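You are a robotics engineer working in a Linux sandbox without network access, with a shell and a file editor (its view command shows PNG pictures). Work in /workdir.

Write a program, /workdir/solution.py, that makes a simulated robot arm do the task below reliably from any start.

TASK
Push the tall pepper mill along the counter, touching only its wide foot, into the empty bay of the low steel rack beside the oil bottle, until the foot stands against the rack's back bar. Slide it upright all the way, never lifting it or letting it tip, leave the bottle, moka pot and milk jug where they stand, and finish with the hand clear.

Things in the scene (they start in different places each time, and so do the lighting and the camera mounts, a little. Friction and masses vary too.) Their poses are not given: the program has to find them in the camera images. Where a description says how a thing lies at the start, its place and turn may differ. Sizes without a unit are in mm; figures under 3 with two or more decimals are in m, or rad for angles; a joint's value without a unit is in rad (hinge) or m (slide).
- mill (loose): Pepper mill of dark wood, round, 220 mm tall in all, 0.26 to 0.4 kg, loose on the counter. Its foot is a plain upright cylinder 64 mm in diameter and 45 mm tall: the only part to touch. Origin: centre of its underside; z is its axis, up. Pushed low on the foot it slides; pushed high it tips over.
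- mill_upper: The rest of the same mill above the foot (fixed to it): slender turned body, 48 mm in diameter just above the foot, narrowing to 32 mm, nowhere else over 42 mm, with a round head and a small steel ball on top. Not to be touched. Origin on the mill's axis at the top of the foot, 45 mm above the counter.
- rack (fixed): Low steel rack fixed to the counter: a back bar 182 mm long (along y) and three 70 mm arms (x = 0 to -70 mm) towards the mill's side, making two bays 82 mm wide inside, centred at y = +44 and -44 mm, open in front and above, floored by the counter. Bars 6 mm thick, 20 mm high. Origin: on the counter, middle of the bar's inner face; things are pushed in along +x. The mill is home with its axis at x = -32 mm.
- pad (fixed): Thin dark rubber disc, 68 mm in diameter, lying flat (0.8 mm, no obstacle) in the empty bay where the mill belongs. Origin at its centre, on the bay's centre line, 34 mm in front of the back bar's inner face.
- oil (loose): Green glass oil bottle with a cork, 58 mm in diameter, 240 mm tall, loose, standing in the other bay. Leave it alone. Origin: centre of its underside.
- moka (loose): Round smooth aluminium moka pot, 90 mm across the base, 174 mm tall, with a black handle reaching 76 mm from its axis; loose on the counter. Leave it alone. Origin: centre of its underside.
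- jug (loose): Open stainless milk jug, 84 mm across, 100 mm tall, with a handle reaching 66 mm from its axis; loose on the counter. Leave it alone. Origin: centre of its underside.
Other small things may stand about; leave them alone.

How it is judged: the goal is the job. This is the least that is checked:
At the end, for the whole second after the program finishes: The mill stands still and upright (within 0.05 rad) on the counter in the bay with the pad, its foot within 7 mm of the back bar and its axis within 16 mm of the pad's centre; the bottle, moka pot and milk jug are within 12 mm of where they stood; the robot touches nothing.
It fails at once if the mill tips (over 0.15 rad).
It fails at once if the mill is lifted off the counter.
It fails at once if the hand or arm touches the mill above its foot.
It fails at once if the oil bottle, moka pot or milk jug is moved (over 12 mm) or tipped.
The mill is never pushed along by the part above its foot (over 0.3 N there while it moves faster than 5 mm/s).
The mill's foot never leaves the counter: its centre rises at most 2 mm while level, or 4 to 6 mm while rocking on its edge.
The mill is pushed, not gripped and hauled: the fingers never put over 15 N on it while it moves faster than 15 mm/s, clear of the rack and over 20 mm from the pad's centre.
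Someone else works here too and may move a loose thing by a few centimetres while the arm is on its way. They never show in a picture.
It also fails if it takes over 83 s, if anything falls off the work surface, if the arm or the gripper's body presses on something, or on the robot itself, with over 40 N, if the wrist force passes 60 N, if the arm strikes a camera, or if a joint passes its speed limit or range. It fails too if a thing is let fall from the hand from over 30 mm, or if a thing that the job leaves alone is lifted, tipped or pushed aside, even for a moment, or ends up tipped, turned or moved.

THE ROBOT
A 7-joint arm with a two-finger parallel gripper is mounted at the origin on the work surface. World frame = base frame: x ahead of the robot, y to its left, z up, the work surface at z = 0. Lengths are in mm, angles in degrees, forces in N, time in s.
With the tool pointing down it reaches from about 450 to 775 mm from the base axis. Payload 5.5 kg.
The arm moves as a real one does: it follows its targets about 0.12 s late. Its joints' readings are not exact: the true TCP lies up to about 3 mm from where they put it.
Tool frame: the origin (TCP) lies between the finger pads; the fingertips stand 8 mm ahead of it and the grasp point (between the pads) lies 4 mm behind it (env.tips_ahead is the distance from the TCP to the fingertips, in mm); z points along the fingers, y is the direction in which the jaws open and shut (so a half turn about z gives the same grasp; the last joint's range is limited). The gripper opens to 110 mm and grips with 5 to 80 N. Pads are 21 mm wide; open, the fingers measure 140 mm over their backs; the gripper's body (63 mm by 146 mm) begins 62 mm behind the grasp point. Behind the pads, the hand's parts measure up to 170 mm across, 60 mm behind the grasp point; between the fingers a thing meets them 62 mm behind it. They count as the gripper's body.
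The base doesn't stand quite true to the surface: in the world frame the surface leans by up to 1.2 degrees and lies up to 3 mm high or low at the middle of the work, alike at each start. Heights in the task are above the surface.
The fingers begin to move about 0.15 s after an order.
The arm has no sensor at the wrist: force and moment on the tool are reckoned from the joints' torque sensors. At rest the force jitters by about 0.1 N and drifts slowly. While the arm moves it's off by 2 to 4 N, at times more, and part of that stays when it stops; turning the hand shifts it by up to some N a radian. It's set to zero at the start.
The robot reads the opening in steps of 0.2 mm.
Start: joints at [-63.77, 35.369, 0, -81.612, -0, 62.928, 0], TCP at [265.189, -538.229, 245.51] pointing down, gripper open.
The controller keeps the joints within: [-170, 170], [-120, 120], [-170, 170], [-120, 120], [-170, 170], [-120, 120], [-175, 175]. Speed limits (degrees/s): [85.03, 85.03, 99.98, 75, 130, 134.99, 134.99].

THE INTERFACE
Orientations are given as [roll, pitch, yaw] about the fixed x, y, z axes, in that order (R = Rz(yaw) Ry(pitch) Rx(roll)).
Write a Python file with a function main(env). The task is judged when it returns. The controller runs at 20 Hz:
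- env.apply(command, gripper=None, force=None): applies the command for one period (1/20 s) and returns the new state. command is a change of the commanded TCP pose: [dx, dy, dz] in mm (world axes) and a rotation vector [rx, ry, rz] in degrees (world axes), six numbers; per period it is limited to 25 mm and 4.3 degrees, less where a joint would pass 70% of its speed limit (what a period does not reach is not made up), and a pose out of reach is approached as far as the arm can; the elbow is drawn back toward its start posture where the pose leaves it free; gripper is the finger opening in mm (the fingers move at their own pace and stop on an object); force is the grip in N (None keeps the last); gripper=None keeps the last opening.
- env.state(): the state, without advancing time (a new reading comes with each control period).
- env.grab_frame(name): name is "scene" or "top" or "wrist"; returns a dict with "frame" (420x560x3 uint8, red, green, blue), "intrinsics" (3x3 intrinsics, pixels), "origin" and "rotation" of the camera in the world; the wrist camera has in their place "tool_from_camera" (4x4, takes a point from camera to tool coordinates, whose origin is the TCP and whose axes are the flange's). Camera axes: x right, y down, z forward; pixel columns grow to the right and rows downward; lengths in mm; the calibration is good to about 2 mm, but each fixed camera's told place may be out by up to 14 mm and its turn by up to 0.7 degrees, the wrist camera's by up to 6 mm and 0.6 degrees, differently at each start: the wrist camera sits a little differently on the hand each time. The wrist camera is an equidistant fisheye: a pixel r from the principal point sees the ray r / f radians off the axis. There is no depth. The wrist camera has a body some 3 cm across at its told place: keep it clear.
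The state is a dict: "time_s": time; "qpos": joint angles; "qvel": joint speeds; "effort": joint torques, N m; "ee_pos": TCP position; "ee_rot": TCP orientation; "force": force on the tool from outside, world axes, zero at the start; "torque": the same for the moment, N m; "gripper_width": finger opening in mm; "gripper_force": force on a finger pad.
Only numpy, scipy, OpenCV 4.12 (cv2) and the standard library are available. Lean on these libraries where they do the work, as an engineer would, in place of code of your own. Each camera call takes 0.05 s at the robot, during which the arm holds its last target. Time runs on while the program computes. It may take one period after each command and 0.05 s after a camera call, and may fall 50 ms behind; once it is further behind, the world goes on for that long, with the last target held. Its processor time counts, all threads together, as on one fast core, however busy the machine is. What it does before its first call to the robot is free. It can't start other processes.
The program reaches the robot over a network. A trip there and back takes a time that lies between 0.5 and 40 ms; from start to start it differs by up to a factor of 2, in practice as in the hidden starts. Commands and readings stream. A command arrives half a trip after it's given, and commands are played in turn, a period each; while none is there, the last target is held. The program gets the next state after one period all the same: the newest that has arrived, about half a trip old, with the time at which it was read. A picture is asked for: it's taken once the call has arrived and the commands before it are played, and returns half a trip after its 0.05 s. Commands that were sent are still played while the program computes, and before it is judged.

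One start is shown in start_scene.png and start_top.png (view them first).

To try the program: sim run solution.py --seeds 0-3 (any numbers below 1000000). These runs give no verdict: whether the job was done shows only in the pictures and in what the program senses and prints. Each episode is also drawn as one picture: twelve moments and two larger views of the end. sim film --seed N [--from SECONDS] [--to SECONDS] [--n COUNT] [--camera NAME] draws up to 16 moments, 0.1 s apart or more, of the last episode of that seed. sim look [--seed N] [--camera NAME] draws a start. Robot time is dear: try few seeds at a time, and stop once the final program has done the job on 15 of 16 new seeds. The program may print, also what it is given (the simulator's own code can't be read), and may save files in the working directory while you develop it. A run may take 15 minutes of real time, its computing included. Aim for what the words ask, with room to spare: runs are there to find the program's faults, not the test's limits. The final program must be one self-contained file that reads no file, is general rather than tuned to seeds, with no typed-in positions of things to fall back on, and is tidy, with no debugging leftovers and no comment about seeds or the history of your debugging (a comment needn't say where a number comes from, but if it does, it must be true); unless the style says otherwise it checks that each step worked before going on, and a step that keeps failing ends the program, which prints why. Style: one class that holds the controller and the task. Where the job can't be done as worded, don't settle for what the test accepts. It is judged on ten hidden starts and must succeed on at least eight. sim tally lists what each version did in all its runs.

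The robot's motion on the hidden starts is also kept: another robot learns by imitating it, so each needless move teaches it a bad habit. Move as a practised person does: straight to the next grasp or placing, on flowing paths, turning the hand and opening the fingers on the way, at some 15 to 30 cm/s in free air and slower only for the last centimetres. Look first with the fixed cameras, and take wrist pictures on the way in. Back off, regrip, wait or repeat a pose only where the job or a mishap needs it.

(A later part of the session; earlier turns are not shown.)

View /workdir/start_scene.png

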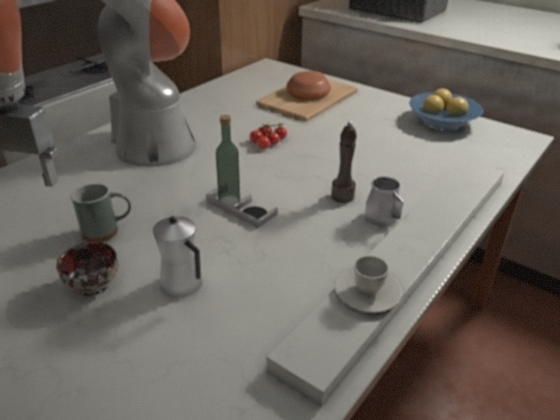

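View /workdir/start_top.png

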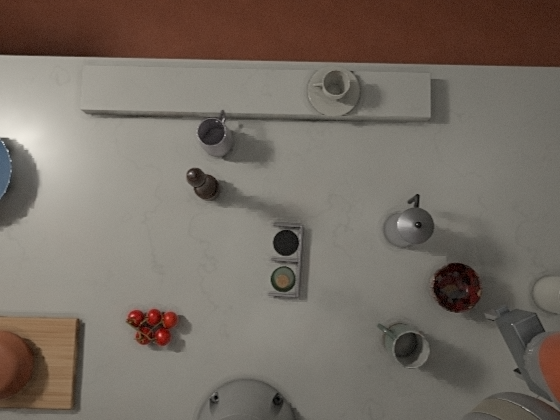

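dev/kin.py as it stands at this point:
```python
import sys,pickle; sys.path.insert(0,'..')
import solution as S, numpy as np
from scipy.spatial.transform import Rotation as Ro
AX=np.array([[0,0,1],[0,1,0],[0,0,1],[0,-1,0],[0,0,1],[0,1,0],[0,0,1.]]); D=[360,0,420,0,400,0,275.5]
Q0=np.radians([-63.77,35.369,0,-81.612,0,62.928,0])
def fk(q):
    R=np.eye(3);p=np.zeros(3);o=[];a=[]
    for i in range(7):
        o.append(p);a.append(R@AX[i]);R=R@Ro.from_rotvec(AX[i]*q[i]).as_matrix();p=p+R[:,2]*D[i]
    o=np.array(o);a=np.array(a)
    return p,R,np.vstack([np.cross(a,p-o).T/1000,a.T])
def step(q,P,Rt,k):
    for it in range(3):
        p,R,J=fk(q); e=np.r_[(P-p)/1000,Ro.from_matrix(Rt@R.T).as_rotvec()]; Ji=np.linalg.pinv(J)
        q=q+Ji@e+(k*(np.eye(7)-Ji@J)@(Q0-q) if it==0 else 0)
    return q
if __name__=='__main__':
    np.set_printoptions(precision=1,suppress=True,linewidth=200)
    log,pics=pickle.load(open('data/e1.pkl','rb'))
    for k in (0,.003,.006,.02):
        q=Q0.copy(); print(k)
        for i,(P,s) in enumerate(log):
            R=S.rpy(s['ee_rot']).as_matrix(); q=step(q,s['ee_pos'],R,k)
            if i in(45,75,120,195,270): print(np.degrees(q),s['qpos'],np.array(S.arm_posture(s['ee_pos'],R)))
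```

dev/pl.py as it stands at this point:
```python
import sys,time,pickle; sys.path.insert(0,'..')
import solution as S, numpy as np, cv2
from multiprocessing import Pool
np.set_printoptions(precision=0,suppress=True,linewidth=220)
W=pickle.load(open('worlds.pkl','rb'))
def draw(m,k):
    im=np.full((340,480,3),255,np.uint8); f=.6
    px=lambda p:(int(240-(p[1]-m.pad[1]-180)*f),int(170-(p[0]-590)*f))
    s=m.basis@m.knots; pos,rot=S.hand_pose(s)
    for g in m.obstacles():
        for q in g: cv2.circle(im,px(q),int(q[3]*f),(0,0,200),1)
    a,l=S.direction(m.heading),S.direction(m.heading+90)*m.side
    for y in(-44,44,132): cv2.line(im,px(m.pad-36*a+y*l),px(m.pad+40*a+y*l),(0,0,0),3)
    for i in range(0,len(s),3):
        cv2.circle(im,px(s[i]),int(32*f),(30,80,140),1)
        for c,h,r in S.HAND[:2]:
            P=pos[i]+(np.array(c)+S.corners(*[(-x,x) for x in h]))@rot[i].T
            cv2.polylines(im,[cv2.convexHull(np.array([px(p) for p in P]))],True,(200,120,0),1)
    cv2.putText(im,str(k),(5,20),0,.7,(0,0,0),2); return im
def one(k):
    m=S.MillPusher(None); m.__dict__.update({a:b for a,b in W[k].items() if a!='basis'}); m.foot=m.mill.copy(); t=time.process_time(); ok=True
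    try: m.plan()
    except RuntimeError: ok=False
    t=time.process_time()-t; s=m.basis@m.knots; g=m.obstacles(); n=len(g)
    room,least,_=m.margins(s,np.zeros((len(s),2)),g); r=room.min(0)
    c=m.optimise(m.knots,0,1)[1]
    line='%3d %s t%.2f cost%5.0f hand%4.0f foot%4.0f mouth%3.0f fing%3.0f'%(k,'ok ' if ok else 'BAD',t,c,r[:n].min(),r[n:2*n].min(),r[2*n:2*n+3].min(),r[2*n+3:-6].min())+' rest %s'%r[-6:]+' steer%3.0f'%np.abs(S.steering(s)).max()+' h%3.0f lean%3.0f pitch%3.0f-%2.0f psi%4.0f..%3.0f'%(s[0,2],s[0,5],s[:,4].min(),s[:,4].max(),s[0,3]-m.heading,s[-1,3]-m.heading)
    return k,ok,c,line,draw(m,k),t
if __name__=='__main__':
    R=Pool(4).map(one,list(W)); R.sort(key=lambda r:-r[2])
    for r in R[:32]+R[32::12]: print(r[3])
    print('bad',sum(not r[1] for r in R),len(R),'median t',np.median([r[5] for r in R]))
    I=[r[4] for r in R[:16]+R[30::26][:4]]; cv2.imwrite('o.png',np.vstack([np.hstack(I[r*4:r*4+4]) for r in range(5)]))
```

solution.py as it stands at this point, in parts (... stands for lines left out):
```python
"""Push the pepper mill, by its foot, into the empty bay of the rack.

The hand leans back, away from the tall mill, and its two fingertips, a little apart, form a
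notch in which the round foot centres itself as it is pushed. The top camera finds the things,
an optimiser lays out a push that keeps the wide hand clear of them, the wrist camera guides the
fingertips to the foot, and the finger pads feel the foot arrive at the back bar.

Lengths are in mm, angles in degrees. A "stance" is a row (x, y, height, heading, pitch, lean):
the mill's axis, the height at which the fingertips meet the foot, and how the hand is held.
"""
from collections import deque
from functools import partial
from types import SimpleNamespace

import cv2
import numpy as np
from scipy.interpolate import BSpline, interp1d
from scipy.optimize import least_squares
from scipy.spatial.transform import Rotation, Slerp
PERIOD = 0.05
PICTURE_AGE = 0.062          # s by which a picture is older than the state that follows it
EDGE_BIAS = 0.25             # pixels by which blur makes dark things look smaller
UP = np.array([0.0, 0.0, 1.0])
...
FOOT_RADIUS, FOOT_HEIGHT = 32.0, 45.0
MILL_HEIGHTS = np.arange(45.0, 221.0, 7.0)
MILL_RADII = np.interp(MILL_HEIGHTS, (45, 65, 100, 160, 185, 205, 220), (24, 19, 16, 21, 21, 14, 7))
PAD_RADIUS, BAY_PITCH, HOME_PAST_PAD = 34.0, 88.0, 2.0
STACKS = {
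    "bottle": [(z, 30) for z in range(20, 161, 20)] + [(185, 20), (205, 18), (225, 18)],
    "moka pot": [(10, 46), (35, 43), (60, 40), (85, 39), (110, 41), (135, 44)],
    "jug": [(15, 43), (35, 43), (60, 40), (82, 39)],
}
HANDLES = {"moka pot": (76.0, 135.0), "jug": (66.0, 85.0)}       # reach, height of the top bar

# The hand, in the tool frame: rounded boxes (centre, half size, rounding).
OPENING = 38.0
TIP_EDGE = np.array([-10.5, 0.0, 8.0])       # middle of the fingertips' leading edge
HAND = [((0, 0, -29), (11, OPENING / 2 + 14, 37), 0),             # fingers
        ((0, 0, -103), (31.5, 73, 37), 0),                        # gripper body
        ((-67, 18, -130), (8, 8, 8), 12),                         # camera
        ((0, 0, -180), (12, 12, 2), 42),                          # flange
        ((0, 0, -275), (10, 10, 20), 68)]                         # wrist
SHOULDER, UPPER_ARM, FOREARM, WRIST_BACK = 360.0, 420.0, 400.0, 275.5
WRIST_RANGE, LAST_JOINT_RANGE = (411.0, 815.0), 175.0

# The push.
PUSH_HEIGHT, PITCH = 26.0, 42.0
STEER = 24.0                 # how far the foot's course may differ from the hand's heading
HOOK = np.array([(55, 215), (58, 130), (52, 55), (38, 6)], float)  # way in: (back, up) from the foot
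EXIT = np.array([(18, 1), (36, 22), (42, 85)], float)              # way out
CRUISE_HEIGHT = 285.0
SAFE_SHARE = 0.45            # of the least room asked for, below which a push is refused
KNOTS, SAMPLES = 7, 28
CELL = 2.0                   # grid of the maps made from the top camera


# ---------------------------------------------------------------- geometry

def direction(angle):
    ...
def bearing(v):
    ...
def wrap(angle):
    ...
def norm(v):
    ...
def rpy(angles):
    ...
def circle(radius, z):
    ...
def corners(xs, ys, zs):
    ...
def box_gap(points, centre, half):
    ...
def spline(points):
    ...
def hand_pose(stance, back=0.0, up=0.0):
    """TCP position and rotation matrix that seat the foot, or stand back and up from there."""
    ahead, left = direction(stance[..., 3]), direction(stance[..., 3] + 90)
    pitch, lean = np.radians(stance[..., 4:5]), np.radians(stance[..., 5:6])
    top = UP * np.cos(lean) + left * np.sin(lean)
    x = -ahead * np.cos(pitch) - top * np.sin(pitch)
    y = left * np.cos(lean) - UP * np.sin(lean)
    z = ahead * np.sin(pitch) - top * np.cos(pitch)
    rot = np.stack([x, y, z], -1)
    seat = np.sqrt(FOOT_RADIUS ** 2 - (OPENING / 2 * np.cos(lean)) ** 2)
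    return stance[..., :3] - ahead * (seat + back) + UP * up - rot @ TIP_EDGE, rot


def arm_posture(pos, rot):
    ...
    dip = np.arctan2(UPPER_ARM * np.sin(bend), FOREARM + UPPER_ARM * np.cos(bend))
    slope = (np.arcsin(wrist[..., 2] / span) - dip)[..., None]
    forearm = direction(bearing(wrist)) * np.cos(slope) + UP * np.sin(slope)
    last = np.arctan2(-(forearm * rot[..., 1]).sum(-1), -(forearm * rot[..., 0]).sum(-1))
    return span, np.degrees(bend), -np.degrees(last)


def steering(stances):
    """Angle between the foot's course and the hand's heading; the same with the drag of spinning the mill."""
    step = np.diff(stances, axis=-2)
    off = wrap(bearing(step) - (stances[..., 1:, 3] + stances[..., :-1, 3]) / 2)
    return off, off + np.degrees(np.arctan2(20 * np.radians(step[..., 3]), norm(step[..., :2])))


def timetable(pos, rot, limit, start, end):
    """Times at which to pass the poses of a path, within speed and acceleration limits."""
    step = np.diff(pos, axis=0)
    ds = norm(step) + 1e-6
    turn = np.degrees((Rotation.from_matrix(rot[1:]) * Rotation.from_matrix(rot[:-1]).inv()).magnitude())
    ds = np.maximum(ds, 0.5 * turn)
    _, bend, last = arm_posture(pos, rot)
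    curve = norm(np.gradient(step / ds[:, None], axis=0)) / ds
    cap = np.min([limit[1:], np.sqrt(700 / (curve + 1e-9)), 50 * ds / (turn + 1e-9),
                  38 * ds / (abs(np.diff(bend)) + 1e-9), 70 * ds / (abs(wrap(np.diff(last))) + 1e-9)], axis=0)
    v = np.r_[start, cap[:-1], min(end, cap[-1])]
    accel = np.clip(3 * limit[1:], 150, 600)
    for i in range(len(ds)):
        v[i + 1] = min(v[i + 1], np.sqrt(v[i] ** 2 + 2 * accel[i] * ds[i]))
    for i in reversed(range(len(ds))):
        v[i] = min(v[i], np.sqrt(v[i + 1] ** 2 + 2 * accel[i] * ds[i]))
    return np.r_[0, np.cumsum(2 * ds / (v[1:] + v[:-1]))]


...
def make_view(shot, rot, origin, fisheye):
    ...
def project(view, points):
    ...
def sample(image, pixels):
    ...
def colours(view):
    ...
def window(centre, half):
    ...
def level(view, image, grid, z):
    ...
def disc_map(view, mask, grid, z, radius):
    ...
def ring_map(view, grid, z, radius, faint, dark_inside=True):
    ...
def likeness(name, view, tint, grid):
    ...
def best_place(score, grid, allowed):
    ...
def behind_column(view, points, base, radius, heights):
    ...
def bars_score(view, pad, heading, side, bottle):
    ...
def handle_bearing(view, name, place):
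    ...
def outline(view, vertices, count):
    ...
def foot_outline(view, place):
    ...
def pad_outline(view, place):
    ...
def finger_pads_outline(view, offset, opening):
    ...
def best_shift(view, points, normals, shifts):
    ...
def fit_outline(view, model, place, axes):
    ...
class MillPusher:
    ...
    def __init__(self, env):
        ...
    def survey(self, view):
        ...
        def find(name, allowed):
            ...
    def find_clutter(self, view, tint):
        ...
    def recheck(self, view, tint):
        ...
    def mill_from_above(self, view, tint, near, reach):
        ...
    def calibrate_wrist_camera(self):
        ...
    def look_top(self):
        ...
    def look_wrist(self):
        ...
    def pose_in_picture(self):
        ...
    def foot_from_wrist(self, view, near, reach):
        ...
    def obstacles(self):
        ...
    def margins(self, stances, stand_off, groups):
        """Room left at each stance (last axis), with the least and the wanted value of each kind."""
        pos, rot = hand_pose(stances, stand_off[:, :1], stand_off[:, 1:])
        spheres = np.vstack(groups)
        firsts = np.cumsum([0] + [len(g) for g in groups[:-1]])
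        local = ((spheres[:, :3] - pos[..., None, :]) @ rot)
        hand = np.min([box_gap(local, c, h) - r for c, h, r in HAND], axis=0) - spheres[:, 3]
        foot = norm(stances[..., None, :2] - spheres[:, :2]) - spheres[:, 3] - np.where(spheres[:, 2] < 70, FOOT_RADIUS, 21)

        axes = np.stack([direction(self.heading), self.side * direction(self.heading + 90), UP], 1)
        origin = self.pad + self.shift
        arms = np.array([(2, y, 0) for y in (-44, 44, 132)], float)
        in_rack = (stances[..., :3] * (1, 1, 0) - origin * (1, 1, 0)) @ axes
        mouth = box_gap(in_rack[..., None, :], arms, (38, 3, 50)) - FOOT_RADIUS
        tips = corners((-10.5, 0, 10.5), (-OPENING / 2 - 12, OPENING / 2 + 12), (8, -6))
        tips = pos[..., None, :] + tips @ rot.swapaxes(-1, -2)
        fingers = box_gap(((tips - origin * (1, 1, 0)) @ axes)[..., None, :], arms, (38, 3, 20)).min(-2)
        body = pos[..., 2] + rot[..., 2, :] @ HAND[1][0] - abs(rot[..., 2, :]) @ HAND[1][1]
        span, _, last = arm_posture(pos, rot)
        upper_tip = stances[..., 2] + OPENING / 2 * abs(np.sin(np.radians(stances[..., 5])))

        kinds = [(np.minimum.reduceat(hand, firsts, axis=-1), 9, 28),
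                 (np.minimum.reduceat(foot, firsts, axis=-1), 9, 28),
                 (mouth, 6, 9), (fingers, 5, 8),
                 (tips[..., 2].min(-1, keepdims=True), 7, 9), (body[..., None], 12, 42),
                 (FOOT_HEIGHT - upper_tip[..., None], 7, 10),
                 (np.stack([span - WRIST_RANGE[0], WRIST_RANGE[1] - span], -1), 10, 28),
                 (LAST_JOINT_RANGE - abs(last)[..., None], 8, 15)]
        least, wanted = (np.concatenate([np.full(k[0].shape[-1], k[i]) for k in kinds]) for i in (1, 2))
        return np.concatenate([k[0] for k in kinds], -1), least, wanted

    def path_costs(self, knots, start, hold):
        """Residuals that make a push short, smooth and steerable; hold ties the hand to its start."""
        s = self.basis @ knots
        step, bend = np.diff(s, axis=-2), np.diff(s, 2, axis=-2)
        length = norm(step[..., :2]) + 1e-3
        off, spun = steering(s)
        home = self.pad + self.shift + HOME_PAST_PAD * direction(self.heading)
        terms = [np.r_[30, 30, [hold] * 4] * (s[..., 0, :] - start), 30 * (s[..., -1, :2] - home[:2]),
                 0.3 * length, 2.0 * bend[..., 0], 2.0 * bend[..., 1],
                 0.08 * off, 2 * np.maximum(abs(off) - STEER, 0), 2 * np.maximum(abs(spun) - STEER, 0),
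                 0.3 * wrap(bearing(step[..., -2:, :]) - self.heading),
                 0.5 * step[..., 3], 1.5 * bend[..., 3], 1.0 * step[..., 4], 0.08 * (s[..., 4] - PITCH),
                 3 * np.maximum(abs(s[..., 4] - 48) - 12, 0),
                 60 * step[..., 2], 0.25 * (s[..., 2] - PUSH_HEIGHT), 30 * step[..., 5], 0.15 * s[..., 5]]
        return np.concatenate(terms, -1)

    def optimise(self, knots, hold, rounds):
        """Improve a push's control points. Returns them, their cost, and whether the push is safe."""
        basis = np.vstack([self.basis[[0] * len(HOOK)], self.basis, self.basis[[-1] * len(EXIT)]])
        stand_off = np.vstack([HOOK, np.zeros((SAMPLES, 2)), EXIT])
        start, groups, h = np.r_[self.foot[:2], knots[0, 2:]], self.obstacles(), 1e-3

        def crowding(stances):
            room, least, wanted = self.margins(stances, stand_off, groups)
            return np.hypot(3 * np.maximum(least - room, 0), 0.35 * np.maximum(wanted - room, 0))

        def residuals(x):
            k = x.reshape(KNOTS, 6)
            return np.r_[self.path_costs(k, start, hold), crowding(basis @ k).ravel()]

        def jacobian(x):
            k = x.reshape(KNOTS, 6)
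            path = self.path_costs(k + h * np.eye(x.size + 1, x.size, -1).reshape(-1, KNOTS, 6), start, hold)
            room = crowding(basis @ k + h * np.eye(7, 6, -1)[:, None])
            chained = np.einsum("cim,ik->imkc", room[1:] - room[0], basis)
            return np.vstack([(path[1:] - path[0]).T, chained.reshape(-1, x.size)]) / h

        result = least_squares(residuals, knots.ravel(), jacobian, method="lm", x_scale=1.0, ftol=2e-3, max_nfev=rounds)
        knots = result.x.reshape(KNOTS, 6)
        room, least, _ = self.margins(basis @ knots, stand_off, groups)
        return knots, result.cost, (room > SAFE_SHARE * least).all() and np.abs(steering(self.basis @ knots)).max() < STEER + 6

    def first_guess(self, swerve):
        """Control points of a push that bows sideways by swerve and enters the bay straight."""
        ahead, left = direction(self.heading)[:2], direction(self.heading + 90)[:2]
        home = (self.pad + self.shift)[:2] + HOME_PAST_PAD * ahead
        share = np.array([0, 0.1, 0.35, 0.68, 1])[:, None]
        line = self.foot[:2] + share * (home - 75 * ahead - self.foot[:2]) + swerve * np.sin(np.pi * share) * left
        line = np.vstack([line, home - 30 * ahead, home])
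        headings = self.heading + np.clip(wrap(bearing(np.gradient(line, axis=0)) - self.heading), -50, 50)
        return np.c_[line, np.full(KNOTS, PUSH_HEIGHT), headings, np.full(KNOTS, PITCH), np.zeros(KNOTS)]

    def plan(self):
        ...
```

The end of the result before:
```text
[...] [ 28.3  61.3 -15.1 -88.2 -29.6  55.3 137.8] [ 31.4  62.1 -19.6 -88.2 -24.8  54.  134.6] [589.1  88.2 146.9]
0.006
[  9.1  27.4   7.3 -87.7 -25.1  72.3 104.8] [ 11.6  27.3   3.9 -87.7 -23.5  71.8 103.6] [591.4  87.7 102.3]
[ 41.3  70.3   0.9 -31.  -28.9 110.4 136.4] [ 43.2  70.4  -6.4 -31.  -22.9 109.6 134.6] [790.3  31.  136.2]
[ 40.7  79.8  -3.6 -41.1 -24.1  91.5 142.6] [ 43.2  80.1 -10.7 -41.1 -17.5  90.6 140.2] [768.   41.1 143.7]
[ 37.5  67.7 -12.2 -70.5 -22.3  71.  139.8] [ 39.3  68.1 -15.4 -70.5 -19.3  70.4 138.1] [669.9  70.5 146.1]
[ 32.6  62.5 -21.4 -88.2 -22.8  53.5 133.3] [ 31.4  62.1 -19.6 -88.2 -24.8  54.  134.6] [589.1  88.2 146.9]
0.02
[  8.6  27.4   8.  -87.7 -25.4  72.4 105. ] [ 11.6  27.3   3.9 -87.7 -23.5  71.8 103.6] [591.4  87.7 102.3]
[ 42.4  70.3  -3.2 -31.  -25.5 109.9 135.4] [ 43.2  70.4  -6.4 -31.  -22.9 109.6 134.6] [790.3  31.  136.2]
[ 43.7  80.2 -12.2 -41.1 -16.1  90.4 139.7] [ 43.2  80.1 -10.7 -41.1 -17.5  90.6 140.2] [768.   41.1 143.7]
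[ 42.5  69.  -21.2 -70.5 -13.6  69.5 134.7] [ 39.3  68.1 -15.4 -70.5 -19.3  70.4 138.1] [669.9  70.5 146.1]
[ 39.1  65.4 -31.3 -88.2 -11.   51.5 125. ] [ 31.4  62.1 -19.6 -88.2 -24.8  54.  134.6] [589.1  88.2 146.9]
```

```bash
cd /workdir/dev; cat > k2.py <<'E'
from kin import *
np.set_printoptions(precision=2,suppress=True,linewidth=200)
log,pics=pickle.load(open('data/e1.pkl','rb'))
A=[]
for i in range(20,len(log),12):
    q=np.radians(log[i][1]['qpos']); p,R,J=fk(q); n=np.linalg.svd(J)[2][-1]; n*=np.sign(n[2]); t=n*(q-Q0); A.append(t)
    print(i,np.degrees(q).round(),t,'w3=%.1f'%(-(t.sum()-t[2])/t[2]))
E
python3 k2.py
```

```text
20 [-47.  25.   0. -92.  -3.  60.  23.] [-0.16 -0.    0.01 -0.    0.02 -0.    0.11] w3=5.7
32 [-18.  19.   3. -97. -14.  60.  64.] [-0.46 -0.    0.03 -0.    0.07 -0.    0.25] w3=4.5
44 [  9.  26.   4. -89. -23.  70. 101.] [-0.68 -0.    0.05 -0.    0.13  0.01  0.43] w3=2.3
56 [ 33.  44.   1. -64. -25.  91. 125.] [-0.67  0.    0.01 -0.    0.2   0.06  0.58] w3=-15.7
68 [ 42.  62.  -4. -39. -24. 107. 132.] [-0.46 -0.01 -0.06 -0.    0.24  0.07  0.51] w3=6.0
80 [ 44.  75.  -7. -30. -21. 107. 137.] [-0.34 -0.01 -0.09  0.    0.24  0.05  0.43] w3=4.1
92 [ 43.  81.  -8. -32. -20.  99. 139.] [-0.36 -0.02 -0.1   0.    0.22  0.04  0.47] w3=3.5
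104 [ 43.  81. -10. -40. -19.  92. 140.] [-0.43 -0.03 -0.11 -0.    0.21  0.04  0.56] w3=3.0
116 [ 43.  80. -10. -41. -18.  91. 140.] [-0.44 -0.03 -0.13  0.    0.2   0.04  0.58] w3=2.7
128 [ 43.  79. -11. -44. -17.  89. 140.] [-0.46 -0.04 -0.13 -0.    0.19  0.04  0.61] w3=2.5
140 [ 43.  77. -12. -48. -17.  86. 140.] [-0.5  -0.04 -0.14 -0.    0.19  0.03  0.66] w3=2.4
152 [ 42.  75. -13. -52. -17.  83. 140.] [-0.53 -0.04 -0.15 -0.    0.19  0.03  0.7 ] w3=2.3
164 [ 42.  74. -13. -55. -17.  81. 139.] [-0.55 -0.05 -0.15 -0.    0.19  0.03  0.72] w3=2.3
176 [ 42.  74. -13. -57. -17.  80. 139.] [-0.56 -0.05 -0.15  0.    0.18  0.03  0.74] w3=2.2
188 [ 40.  70. -15. -66. -18.  74. 139.] [-0.61 -0.05 -0.16  0.    0.19  0.02  0.81] w3=2.3
200 [ 38.  67. -16. -74. -20.  67. 138.] [-0.63 -0.05 -0.17 -0.    0.21  0.01  0.87] w3=2.4
212 [ 36.  65. -17. -80. -22.  62. 137.] [-0.64 -0.05 -0.18  0.    0.22 -0.    0.91] w3=2.5
224 [ 35.  64. -18. -83. -22.  60. 136.] [-0.63 -0.05 -0.18  0.    0.23 -0.01  0.93] w3=2.6
236 [ 34.  63. -18. -84. -23.  59. 136.] [-0.63 -0.05 -0.18  0.    0.24 -0.01  0.93] w3=2.6
248 [ 33.  63. -19. -85. -23.  57. 135.] [-0.63 -0.05 -0.18 -0.    0.24 -0.01  0.94] w3=2.7
260 [ 32.  62. -19. -87. -24.  55. 135.] [-0.62 -0.05 -0.19  0.    0.25 -0.02  0.95] w3=2.8
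272 [ 31.  62. -20. -88. -25.  54. 135.] [-0.61 -0.05 -0.19 -0.    0.26 -0.02  0.96] w3=2.8
```

```bash
cd /workdir; python3 - <<'E'
s=open('solution.py').read()
def rep(a,b):
    global s
    assert s.count(a)==1,a
    s=s.replace(a,b)
rep('''A "stance" is a row (x, y, height, heading, pitch, lean):
the mill's axis, the height at which the fingertips meet the foot, and how the hand is held.''','''A "stance" is a row (x, y, height, heading, pitch, lean,
opening): the mill's axis, the height at which the fingertips meet the foot, and how the hand is held.''')
rep("OPENING = 38.0\n","")
rep("(11, OPENING / 2 + 14, 37), 0),  ","(11, 36, 37), 0),                ")
rep("PUSH_HEIGHT, PITCH = 26.0, 42.0\nSTEER = 24.0                 # how far the foot's course may differ from the hand's heading\n","PUSH_HEIGHT, PITCH, OPENING = 26.0, 42.0, 38.0\nHOLD = 12.0                  # angle by which the foot's course stays inside the fingertips' notch\n")
rep("(OPENING / 2 * np.cos(lean))","(stance[..., 6:] / 2 * np.cos(lean))")
rep("WRIST_RANGE, LAST_JOINT_RANGE = (411.0, 815.0), 175.0","WRIST_RANGE = (411.0, 815.0)\nLAST_JOINT_RANGE = 183.0     # reckoned with the elbow upright; its swing takes the joint back inside 175")
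rep("KNOTS, SAMPLES = 7, 28","KNOTS, SAMPLES = 8, 40")
a=s.index("def steering("); b=s.index("def timetable(")
s=s[:a]+'''def steering(stances):
    """Angle between the foot's course and the hand's heading, and the angle to spare before it rolls out."""
    step, mid = np.diff(stances, axis=-2), (stances[..., 1:, :] + stances[..., :-1, :]) / 2
    off = wrap(bearing(step) - mid[..., 3])
    spin_drag = np.degrees(np.arctan2(20 * np.radians(step[..., 3]), norm(step[..., :2])))
    notch = np.degrees(np.arcsin(np.clip(mid[..., 6] * np.cos(np.radians(mid[..., 5])) / (2 * FOOT_RADIUS), 0, 1)))
    in_bay = np.clip(1.5 - norm(mid[..., :2] - stances[..., -1:, :2]) / 25, 0, 1)      # too late to stray far
    return off, notch - np.maximum(abs(off), abs(off + spin_drag)) + 16 * in_bay


'''+s[b:]
rep('''        tips = corners((-10.5, 0, 10.5), (-OPENING / 2 - 12, OPENING / 2 + 12), (8, -6))
''','''        tips = corners((-10.5, 0, 10.5), (-1, 1), (8, -6)) * np.where((0, 1, 0), stances[..., None, 6:] / 2 + 12.5, 1)
''')
rep("upper_tip = stances[..., 2] + OPENING / 2 *","upper_tip = stances[..., 2] + stances[..., 6] / 2 *")
rep('''        span, _, last = arm_posture(pos, rot)
''','''        camera = norm((pos + rot @ HAND[2][0] - stances[..., :3])[..., :2]) - 18 - MILL_RADII[3:].max()
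        span, _, last = arm_posture(pos, rot)
''')
rep("(body[..., None], 12, 42),","(body[..., None], 12, 42),\n                 (camera[..., None], 14, 25),")
rep("off, spun = steering(s)","off, spare = steering(s)")
a=s.index("        terms = ["); b=s.index("        return np.concatenate(terms")
s=s[:a]+'''        terms = [np.r_[30, 30, [hold] * 5] * (s[..., 0, :] - start), 8 * (s[..., -1, :2] - home[:2]),
                 0.35 * length, 4 * np.diff(length), 3 * bend[..., 0], 3 * bend[..., 1],
                 0.07 * off, 2 * np.maximum(HOLD - spare, 0), 0.3 * wrap(bearing(step[..., -2:, :]) - self.heading),
                 60 * step[..., 2], 0.2 * (s[..., 2] - PUSH_HEIGHT),
                 0.6 * step[..., 3], 2.5 * bend[..., 3],
                 1.2 * step[..., 4], 0.07 * (s[..., 4] - PITCH), 3 * np.maximum(s[..., 4] - 60, 0),
                 30 * step[..., 5], 0.13 * s[..., 5],
                 2 * step[..., 6], 0.25 * (s[..., 6] - OPENING), 3 * np.maximum(s[..., 6] - 46, 0)]
'''+s[b:]
s=s.replace("KNOTS, 6)","KNOTS, 7)").replace("np.eye(7, 6, -1)","np.eye(8, 7, -1)")
rep("np.abs(steering(self.basis @ knots)).max() < STEER + 6","steering(self.basis @ knots)[1].min() > HOLD / 2")
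rep("[0, 0.1, 0.35, 0.68, 1]","[0, 0.08, 0.26, 0.5, 0.75, 1]")
rep("np.zeros(KNOTS)]","np.zeros(KNOTS), np.full(KNOTS, OPENING)]")
rep("(mouth, 6, 9), (fingers, 5, 8)","(mouth, 6.5, 9), (fingers, 5, 8)")
open('solution.py','w').write(s)
E
cd dev; python3 - <<'E'
s=open('pl.py').read()
s=s.replace("-6]","-7]").replace("-6:]","-7:]").replace("np.abs(S.steering(s)).max()","S.steering(s)[1].min()").replace("s=m.basis@m.knots; g=m.obstacles()","s=S.spline(m.knots)(np.linspace(0,1,150)); g=m.obstacles()")
s=s.replace("    return k,ok","""    from kin import fk,Q0
    from scipy.spatial.transform import Rotation as Ro
    def ik(q,P,Rt,n):
        for it in range(n):
            p,R,J=fk(q); e=np.r_[(P-p)/1000,Ro.from_matrix(Rt@R.T).as_rotvec()]; Ji=np.linalg.pinv(J); d=Ji@e+.15*(np.eye(7)-Ji@J)@((Q0-q)*[1,1,2.7,1,1,1,1]); q=q+d*min(1,.3/abs(d).max())
        return q
    q=np.radians([30,65,-10,-70,-20,70,120]);Q=[]
    for i,(P,Rt) in enumerate(zip(*S.hand_pose(s[::8]))): q=ik(q,P,Rt,30 if i==0 else 6);Q.append(np.degrees(q))
    Q=np.array(Q); line+=' w%2.0f-%2.0f q7 %3.0f q6 %2.0f'%(s[:,6].min(),s[:,6].max(),Q[:,6].max(),Q[:,5].min())
    return k,ok""")
open('pl.py','w').write(s)
E
OMP_NUM_THREADS=1 python3 pl.py
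```

View /workdir/dev/o.png

```text
 69 ok  t0.47 cost 1822 hand   5 foot  27 mouth  4 fing  3 rest [ 8. 12. 23.  7. 30. 67.  3.] steer  7 h 32 lean-18 pitch 33-58 psi -28.. 26 w21-37 q7 153 q6 -34
 79 ok  t0.67 cost 1605 hand   6 foot  20 mouth  5 fing 17 rest [  9.  40.  13.   7.  19. 163.   3.] steer 12 h 31 lean-23 pitch 21-30 psi  13.. -4 w32-36 q7 160 q6 -27
 35 ok  t0.20 cost 1076 hand   9 foot  30 mouth  5 fing 12 rest [  6.  29.  15.   7.  18. 255.  13.] steer  9 h 30 lean-29 pitch  7-38 psi -31..-30 w34-37 q7 154 q6  8
101 ok  t0.19 cost  930 hand   7 foot  31 mouth  5 fing 11 rest [  8.  40.  14.   9. 116. 166.   8.] steer 11 h 29 lean-22 pitch 24-31 psi  14.. -4 w34-37 q7 110 q6 -7
 23 BAD t0.45 cost  902 hand   5 foot  21 mouth  4 fing  1 rest [ 11.  27.  56.  12. 160.  46.  37.] steer 10 h 31 lean  3 pitch 48-61 psi  15.. 28 w38-43 q7 140 q6 39
  2 ok  t0.35 cost  871 hand   8 foot  27 mouth  6 fing  5 rest [  8.  27.  22.   8.  22. 237.   3.] steer 11 h 31 lean-16 pitch 34-49 psi  33.. 17 w30-41 q7  99 q6 -58
 99 ok  t0.35 cost  859 hand   8 foot  24 mouth  6 fing  4 rest [ 10.  29.  24.   8.  20. 266.   3.] steer 12 h 33 lean-13 pitch 36-52 psi -28..-22 w37-38 q7 153 q6 22
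125 ok  t0.12 cost  827 hand  17 foot  25 mouth  6 fing 13 rest [  7.  39.  23.   7.  54. 187.   3.] steer 11 h 30 lean-23 pitch 29-31 psi  12.. -6 w36-40 q7 147 q6 -48
 10 ok  t0.36 cost  730 hand  10 foot  25 mouth  6 fing  9 rest [  9.  40.  14.   9.  86. 165.   9.] steer 11 h 30 lean-18 pitch 28-37 psi  35.. -1 w34-39 q7 111 q6 -11
137 ok  t0.18 cost  649 hand  19 foot  21 mouth  6 fing  8 rest [  8.  33.  21.   9.  21. 325.   3.] steer 12 h 31 lean-16 pitch 34-45 psi   9.. -6 w37-42 q7 111 q6 11
 46 ok  t0.13 cost  603 hand   8 foot  27 mouth  5 fing  4 rest [ 10.  25.  39.  10. 104. 146.  18.] steer 10 h 32 lean-11 pitch 43-55 psi   6.. 21 w25-38 q7 145 q6  8
 59 ok  t0.09 cost  568 hand  23 foot  27 mouth  6 fing  5 rest [ 9. 43. 22. 18. 31. 42. 13.] steer 12 h 26 lean -3 pitch 36-46 psi  15.. -8 w36-43 q7 149 q6 33
 92 ok  t0.10 cost  552 hand  23 foot  25 mouth  7 fing  8 rest [ 10.  46.  37.  18. 153.  50.  37.] steer 17 h 26 lean -3 pitch 41-44 psi  12..  3 w38-38 q7 133 q6 30
 85 ok  t0.11 cost  493 hand  17 foot  27 mouth  6 fing  8 rest [  9.  44.  33.  17. 131.  48.  32.] steer 12 h 26 lean -5 pitch 40-44 psi  14..  3 w37-38 q7 135 q6 22
108 ok  t0.04 cost  469 hand  26 foot  28 mouth  6 fing  9 rest [ 11.  48.  41.  19. 133. 168.  34.] steer 34 h 26 lean  0 pitch 43-45 psi  18..  1 w38-38 q7 142 q6 35
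 31 ok  t0.05 cost  458 hand  26 foot  24 mouth  9 fing  8 rest [ 12.  53.  38.  19. 151.  73.  38.] steer 35 h 26 lean -0 pitch 42-42 psi  -1.. -2 w38-38 q7 139 q6 32
115 ok  t0.03 cost  436 hand  26 foot  31 mouth  7 fing  9 rest [ 11.  48.  41.  19.  97. 219.  30.] steer 34 h 26 lean  0 pitch 43-45 psi  19..  0 w38-38 q7 144 q6 26
 78 ok  t0.07 cost  428 hand  25 foot  27 mouth  8 fing  9 rest [  9.  43.  29.  18. 174.  45.  40.] steer 12 h 26 lean -4 pitch 38-45 psi   9..  0 w38-39 q7 130 q6 29
112 ok  t0.15 cost  424 hand  24 foot  22 mouth  9 fing  7 rest [12. 53. 27. 19. 91. 59. 32.] steer 20 h 26 lean -1 pitch 37-41 psi  10..  4 w38-38 q7 139 q6 30
 52 ok  t0.06 cost  419 hand  26 foot  29 mouth  6 fing  7 rest [ 11.  48.  41.  19. 155. 135.  35.] steer 32 h 26 lean  0 pitch 43-46 psi  25..  3 w38-38 q7 142 q6 47
122 ok  t0.06 cost  410 hand  23 foot  21 mouth  9 fing  7 rest [ 12.  53.  31.  19. 101.  59.  34.] steer 23 h 26 lean -1 pitch 39-41 psi   5..  3 w38-38 q7 138 q6 28
130 ok  t0.05 cost  405 hand  22 foot  23 mouth  8 fing  9 rest [ 11.  50.  40.  19.  38. 112.  22.] steer 36 h 26 lean  1 pitch 42-44 psi   1..  0 w38-38 q7 148 q6 25
134 ok  t0.10 cost  402 hand  19 foot  24 mouth  6 fing  5 rest [10. 44. 31. 19. 39. 65. 20.] steer 25 h 26 lean  1 pitch 38-47 psi -15.. -8 w37-38 q7 144 q6 25
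114 ok  t0.04 cost  400 hand  25 foot  24 mouth  8 fing  9 rest [ 12.  53.  33.  19. 156.  55.  42.] steer 26 h 26 lean -0 pitch 40-42 psi   0.. -0 w38-38 q7 134 q6 31
 28 ok  t0.11 cost  393 hand  27 foot  27 mouth  9 fing  8 rest [ 11.  50.  29.  18. 141.  55.  33.] steer 12 h 26 lean -2 pitch 38-43 psi  18.. -3 w38-38 q7 138 q6 43
111 ok  t0.03 cost  390 hand  26 foot  25 mouth  9 fing  9 rest [ 12.  53.  39.  19. 107. 122.  35.] steer 35 h 26 lean -0 pitch 42-42 psi  -4..  1 w38-38 q7 141 q6 21
104 ok  t0.13 cost  386 hand  23 foot  20 mouth  9 fing  7 rest [ 9. 47. 23. 17. 95. 51. 26.] steer 12 h 26 lean -5 pitch 37-42 psi  12..  5 w38-41 q7 141 q6 30
 64 ok  t0.04 cost  382 hand  26 foot  22 mouth  6 fing  5 rest [ 12.  53.  39.  19. 123. 177.  33.] steer 34 h 26 lean  0 pitch 42-42 psi  19..  6 w38-38 q7 143 q6 32
  4 ok  t0.05 cost  373 hand  15 foot  28 mouth  6 fing  7 rest [ 10.  48.  34.  18. 144. 204.  33.] steer 29 h 26 lean -3 pitch 40-42 psi  27..  5 w37-38 q7 142 q6 32
 55 ok  t0.08 cost  370 hand  24 foot  16 mouth  8 fing  6 rest [  8.  39.  21.  11. 170.  76.  17.] steer 20 h 29 lean 17 pitch  6-38 psi -82..  8 w37-39 q7 162 q6 61
139 ok  t0.06 cost  369 hand  24 foot  30 mouth  6 fing  7 rest [ 11.  50.  36.  19. 126. 157.  34.] steer 30 h 26 lean -1 pitch 41-44 psi  33..  3 w38-38 q7 138 q6 30
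 71 ok  t0.04 cost  368 hand  24 foot  24 mouth  8 fing  9 rest [12. 53. 39. 19. 90. 92. 34.] steer 34 h 26 lean -0 pitch 42-42 psi -10..  1 w38-38 q7 141 q6 20
 90 ok  t0.05 cost  352 hand  26 foot  22 mouth  6 fing  6 rest [ 12.  53.  39.  19. 148. 153.  36.] steer 34 h 26 lean -0 pitch 42-42 psi  16..  6 w38-38 q7 141 q6 35
 68 ok  t0.61 cost  324 hand  22 foot  22 mouth  6 fing  6 rest [  7.  41.  22.  11.  27. 189.  71.] steer 12 h 28 lean 18 pitch 12-35 psi  42..  7 w37-42 q7 104 q6 19
 42 ok  t0.12 cost  292 hand  26 foot  27 mouth  8 fing  7 rest [ 11.  50.  31.  18. 155.  53.  38.] steer 13 h 26 lean -2 pitch 39-42 psi  -0.. -3 w38-38 q7 135 q6 36
 77 ok  t0.06 cost  229 hand  24 foot  30 mouth  6 fing  8 rest [ 11.  50.  35.  19.  93. 128.  32.] steer 28 h 26 lean -1 pitch 40-44 psi  36..  2 w38-38 q7 113 q6 21
107 ok  t0.06 cost  202 hand  26 foot  25 mouth  7 fing  6 rest [ 12.  53.  39.  19. 114. 149.  36.] steer 34 h 26 lean  0 pitch 42-42 psi -14.. -5 w38-38 q7 138 q6 25
  6 ok  t0.05 cost  173 hand  24 foot  21 mouth  8 fing  8 rest [12. 53. 33. 19. 90. 66. 29.] steer 30 h 26 lean -0 pitch 40-42 psi -14..  3 w38-38 q7 144 q6 39
124 ok  t0.04 cost  141 hand  23 foot  18 mouth  8 fing  7 rest [ 12.  53.  39.  19. 131.  61.  38.] steer 32 h 26 lean -0 pitch 42-42 psi -23..  4 w37-38 q7 140 q6 37
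 58 ok  t0.05 cost  114 hand  26 foot  27 mouth  8 fing  9 rest [ 11.  50.  40.  19.  49. 148.  21.] steer 34 h 26 lean -0 pitch 42-44 psi -18.. -0 w38-38 q7 146 q6 32
  3 ok  t0.04 cost   85 hand  27 foot  28 mouth  9 fing  9 rest [ 11.  51.  39.  19. 199.  94.  42.] steer 30 h 26 lean -1 pitch 42-42 psi  -7.. -1 w38-38 q7 135 q6 49
bad 1 132 median t 0.06109213049999984
/workdir/dev/../solution.py:111: RuntimeWarning: invalid value encountered in sqrt
  seat = np.sqrt(FOOT_RADIUS ** 2 - (stance[..., 6:] / 2 * np.cos(lean)) ** 2)
/workdir/dev/../solution.py:111: RuntimeWarning: invalid value encountered in sqrt
  seat = np.sqrt(FOOT_RADIUS ** 2 - (stance[..., 6:] / 2 * np.cos(lean)) ** 2)
/workdir/dev/../solution.py:111: RuntimeWarning: invalid value encountered in sqrt
  seat = np.sqrt(FOOT_RADIUS ** 2 - (stance[..., 6:] / 2 * np.cos(lean)) ** 2)
/workdir/dev/../solution.py:111: RuntimeWarning: invalid value encountered in sqrt
  seat = np.sqrt(FOOT_RADIUS ** 2 - (stance[..., 6:] / 2 * np.cos(lean)) ** 2)
```

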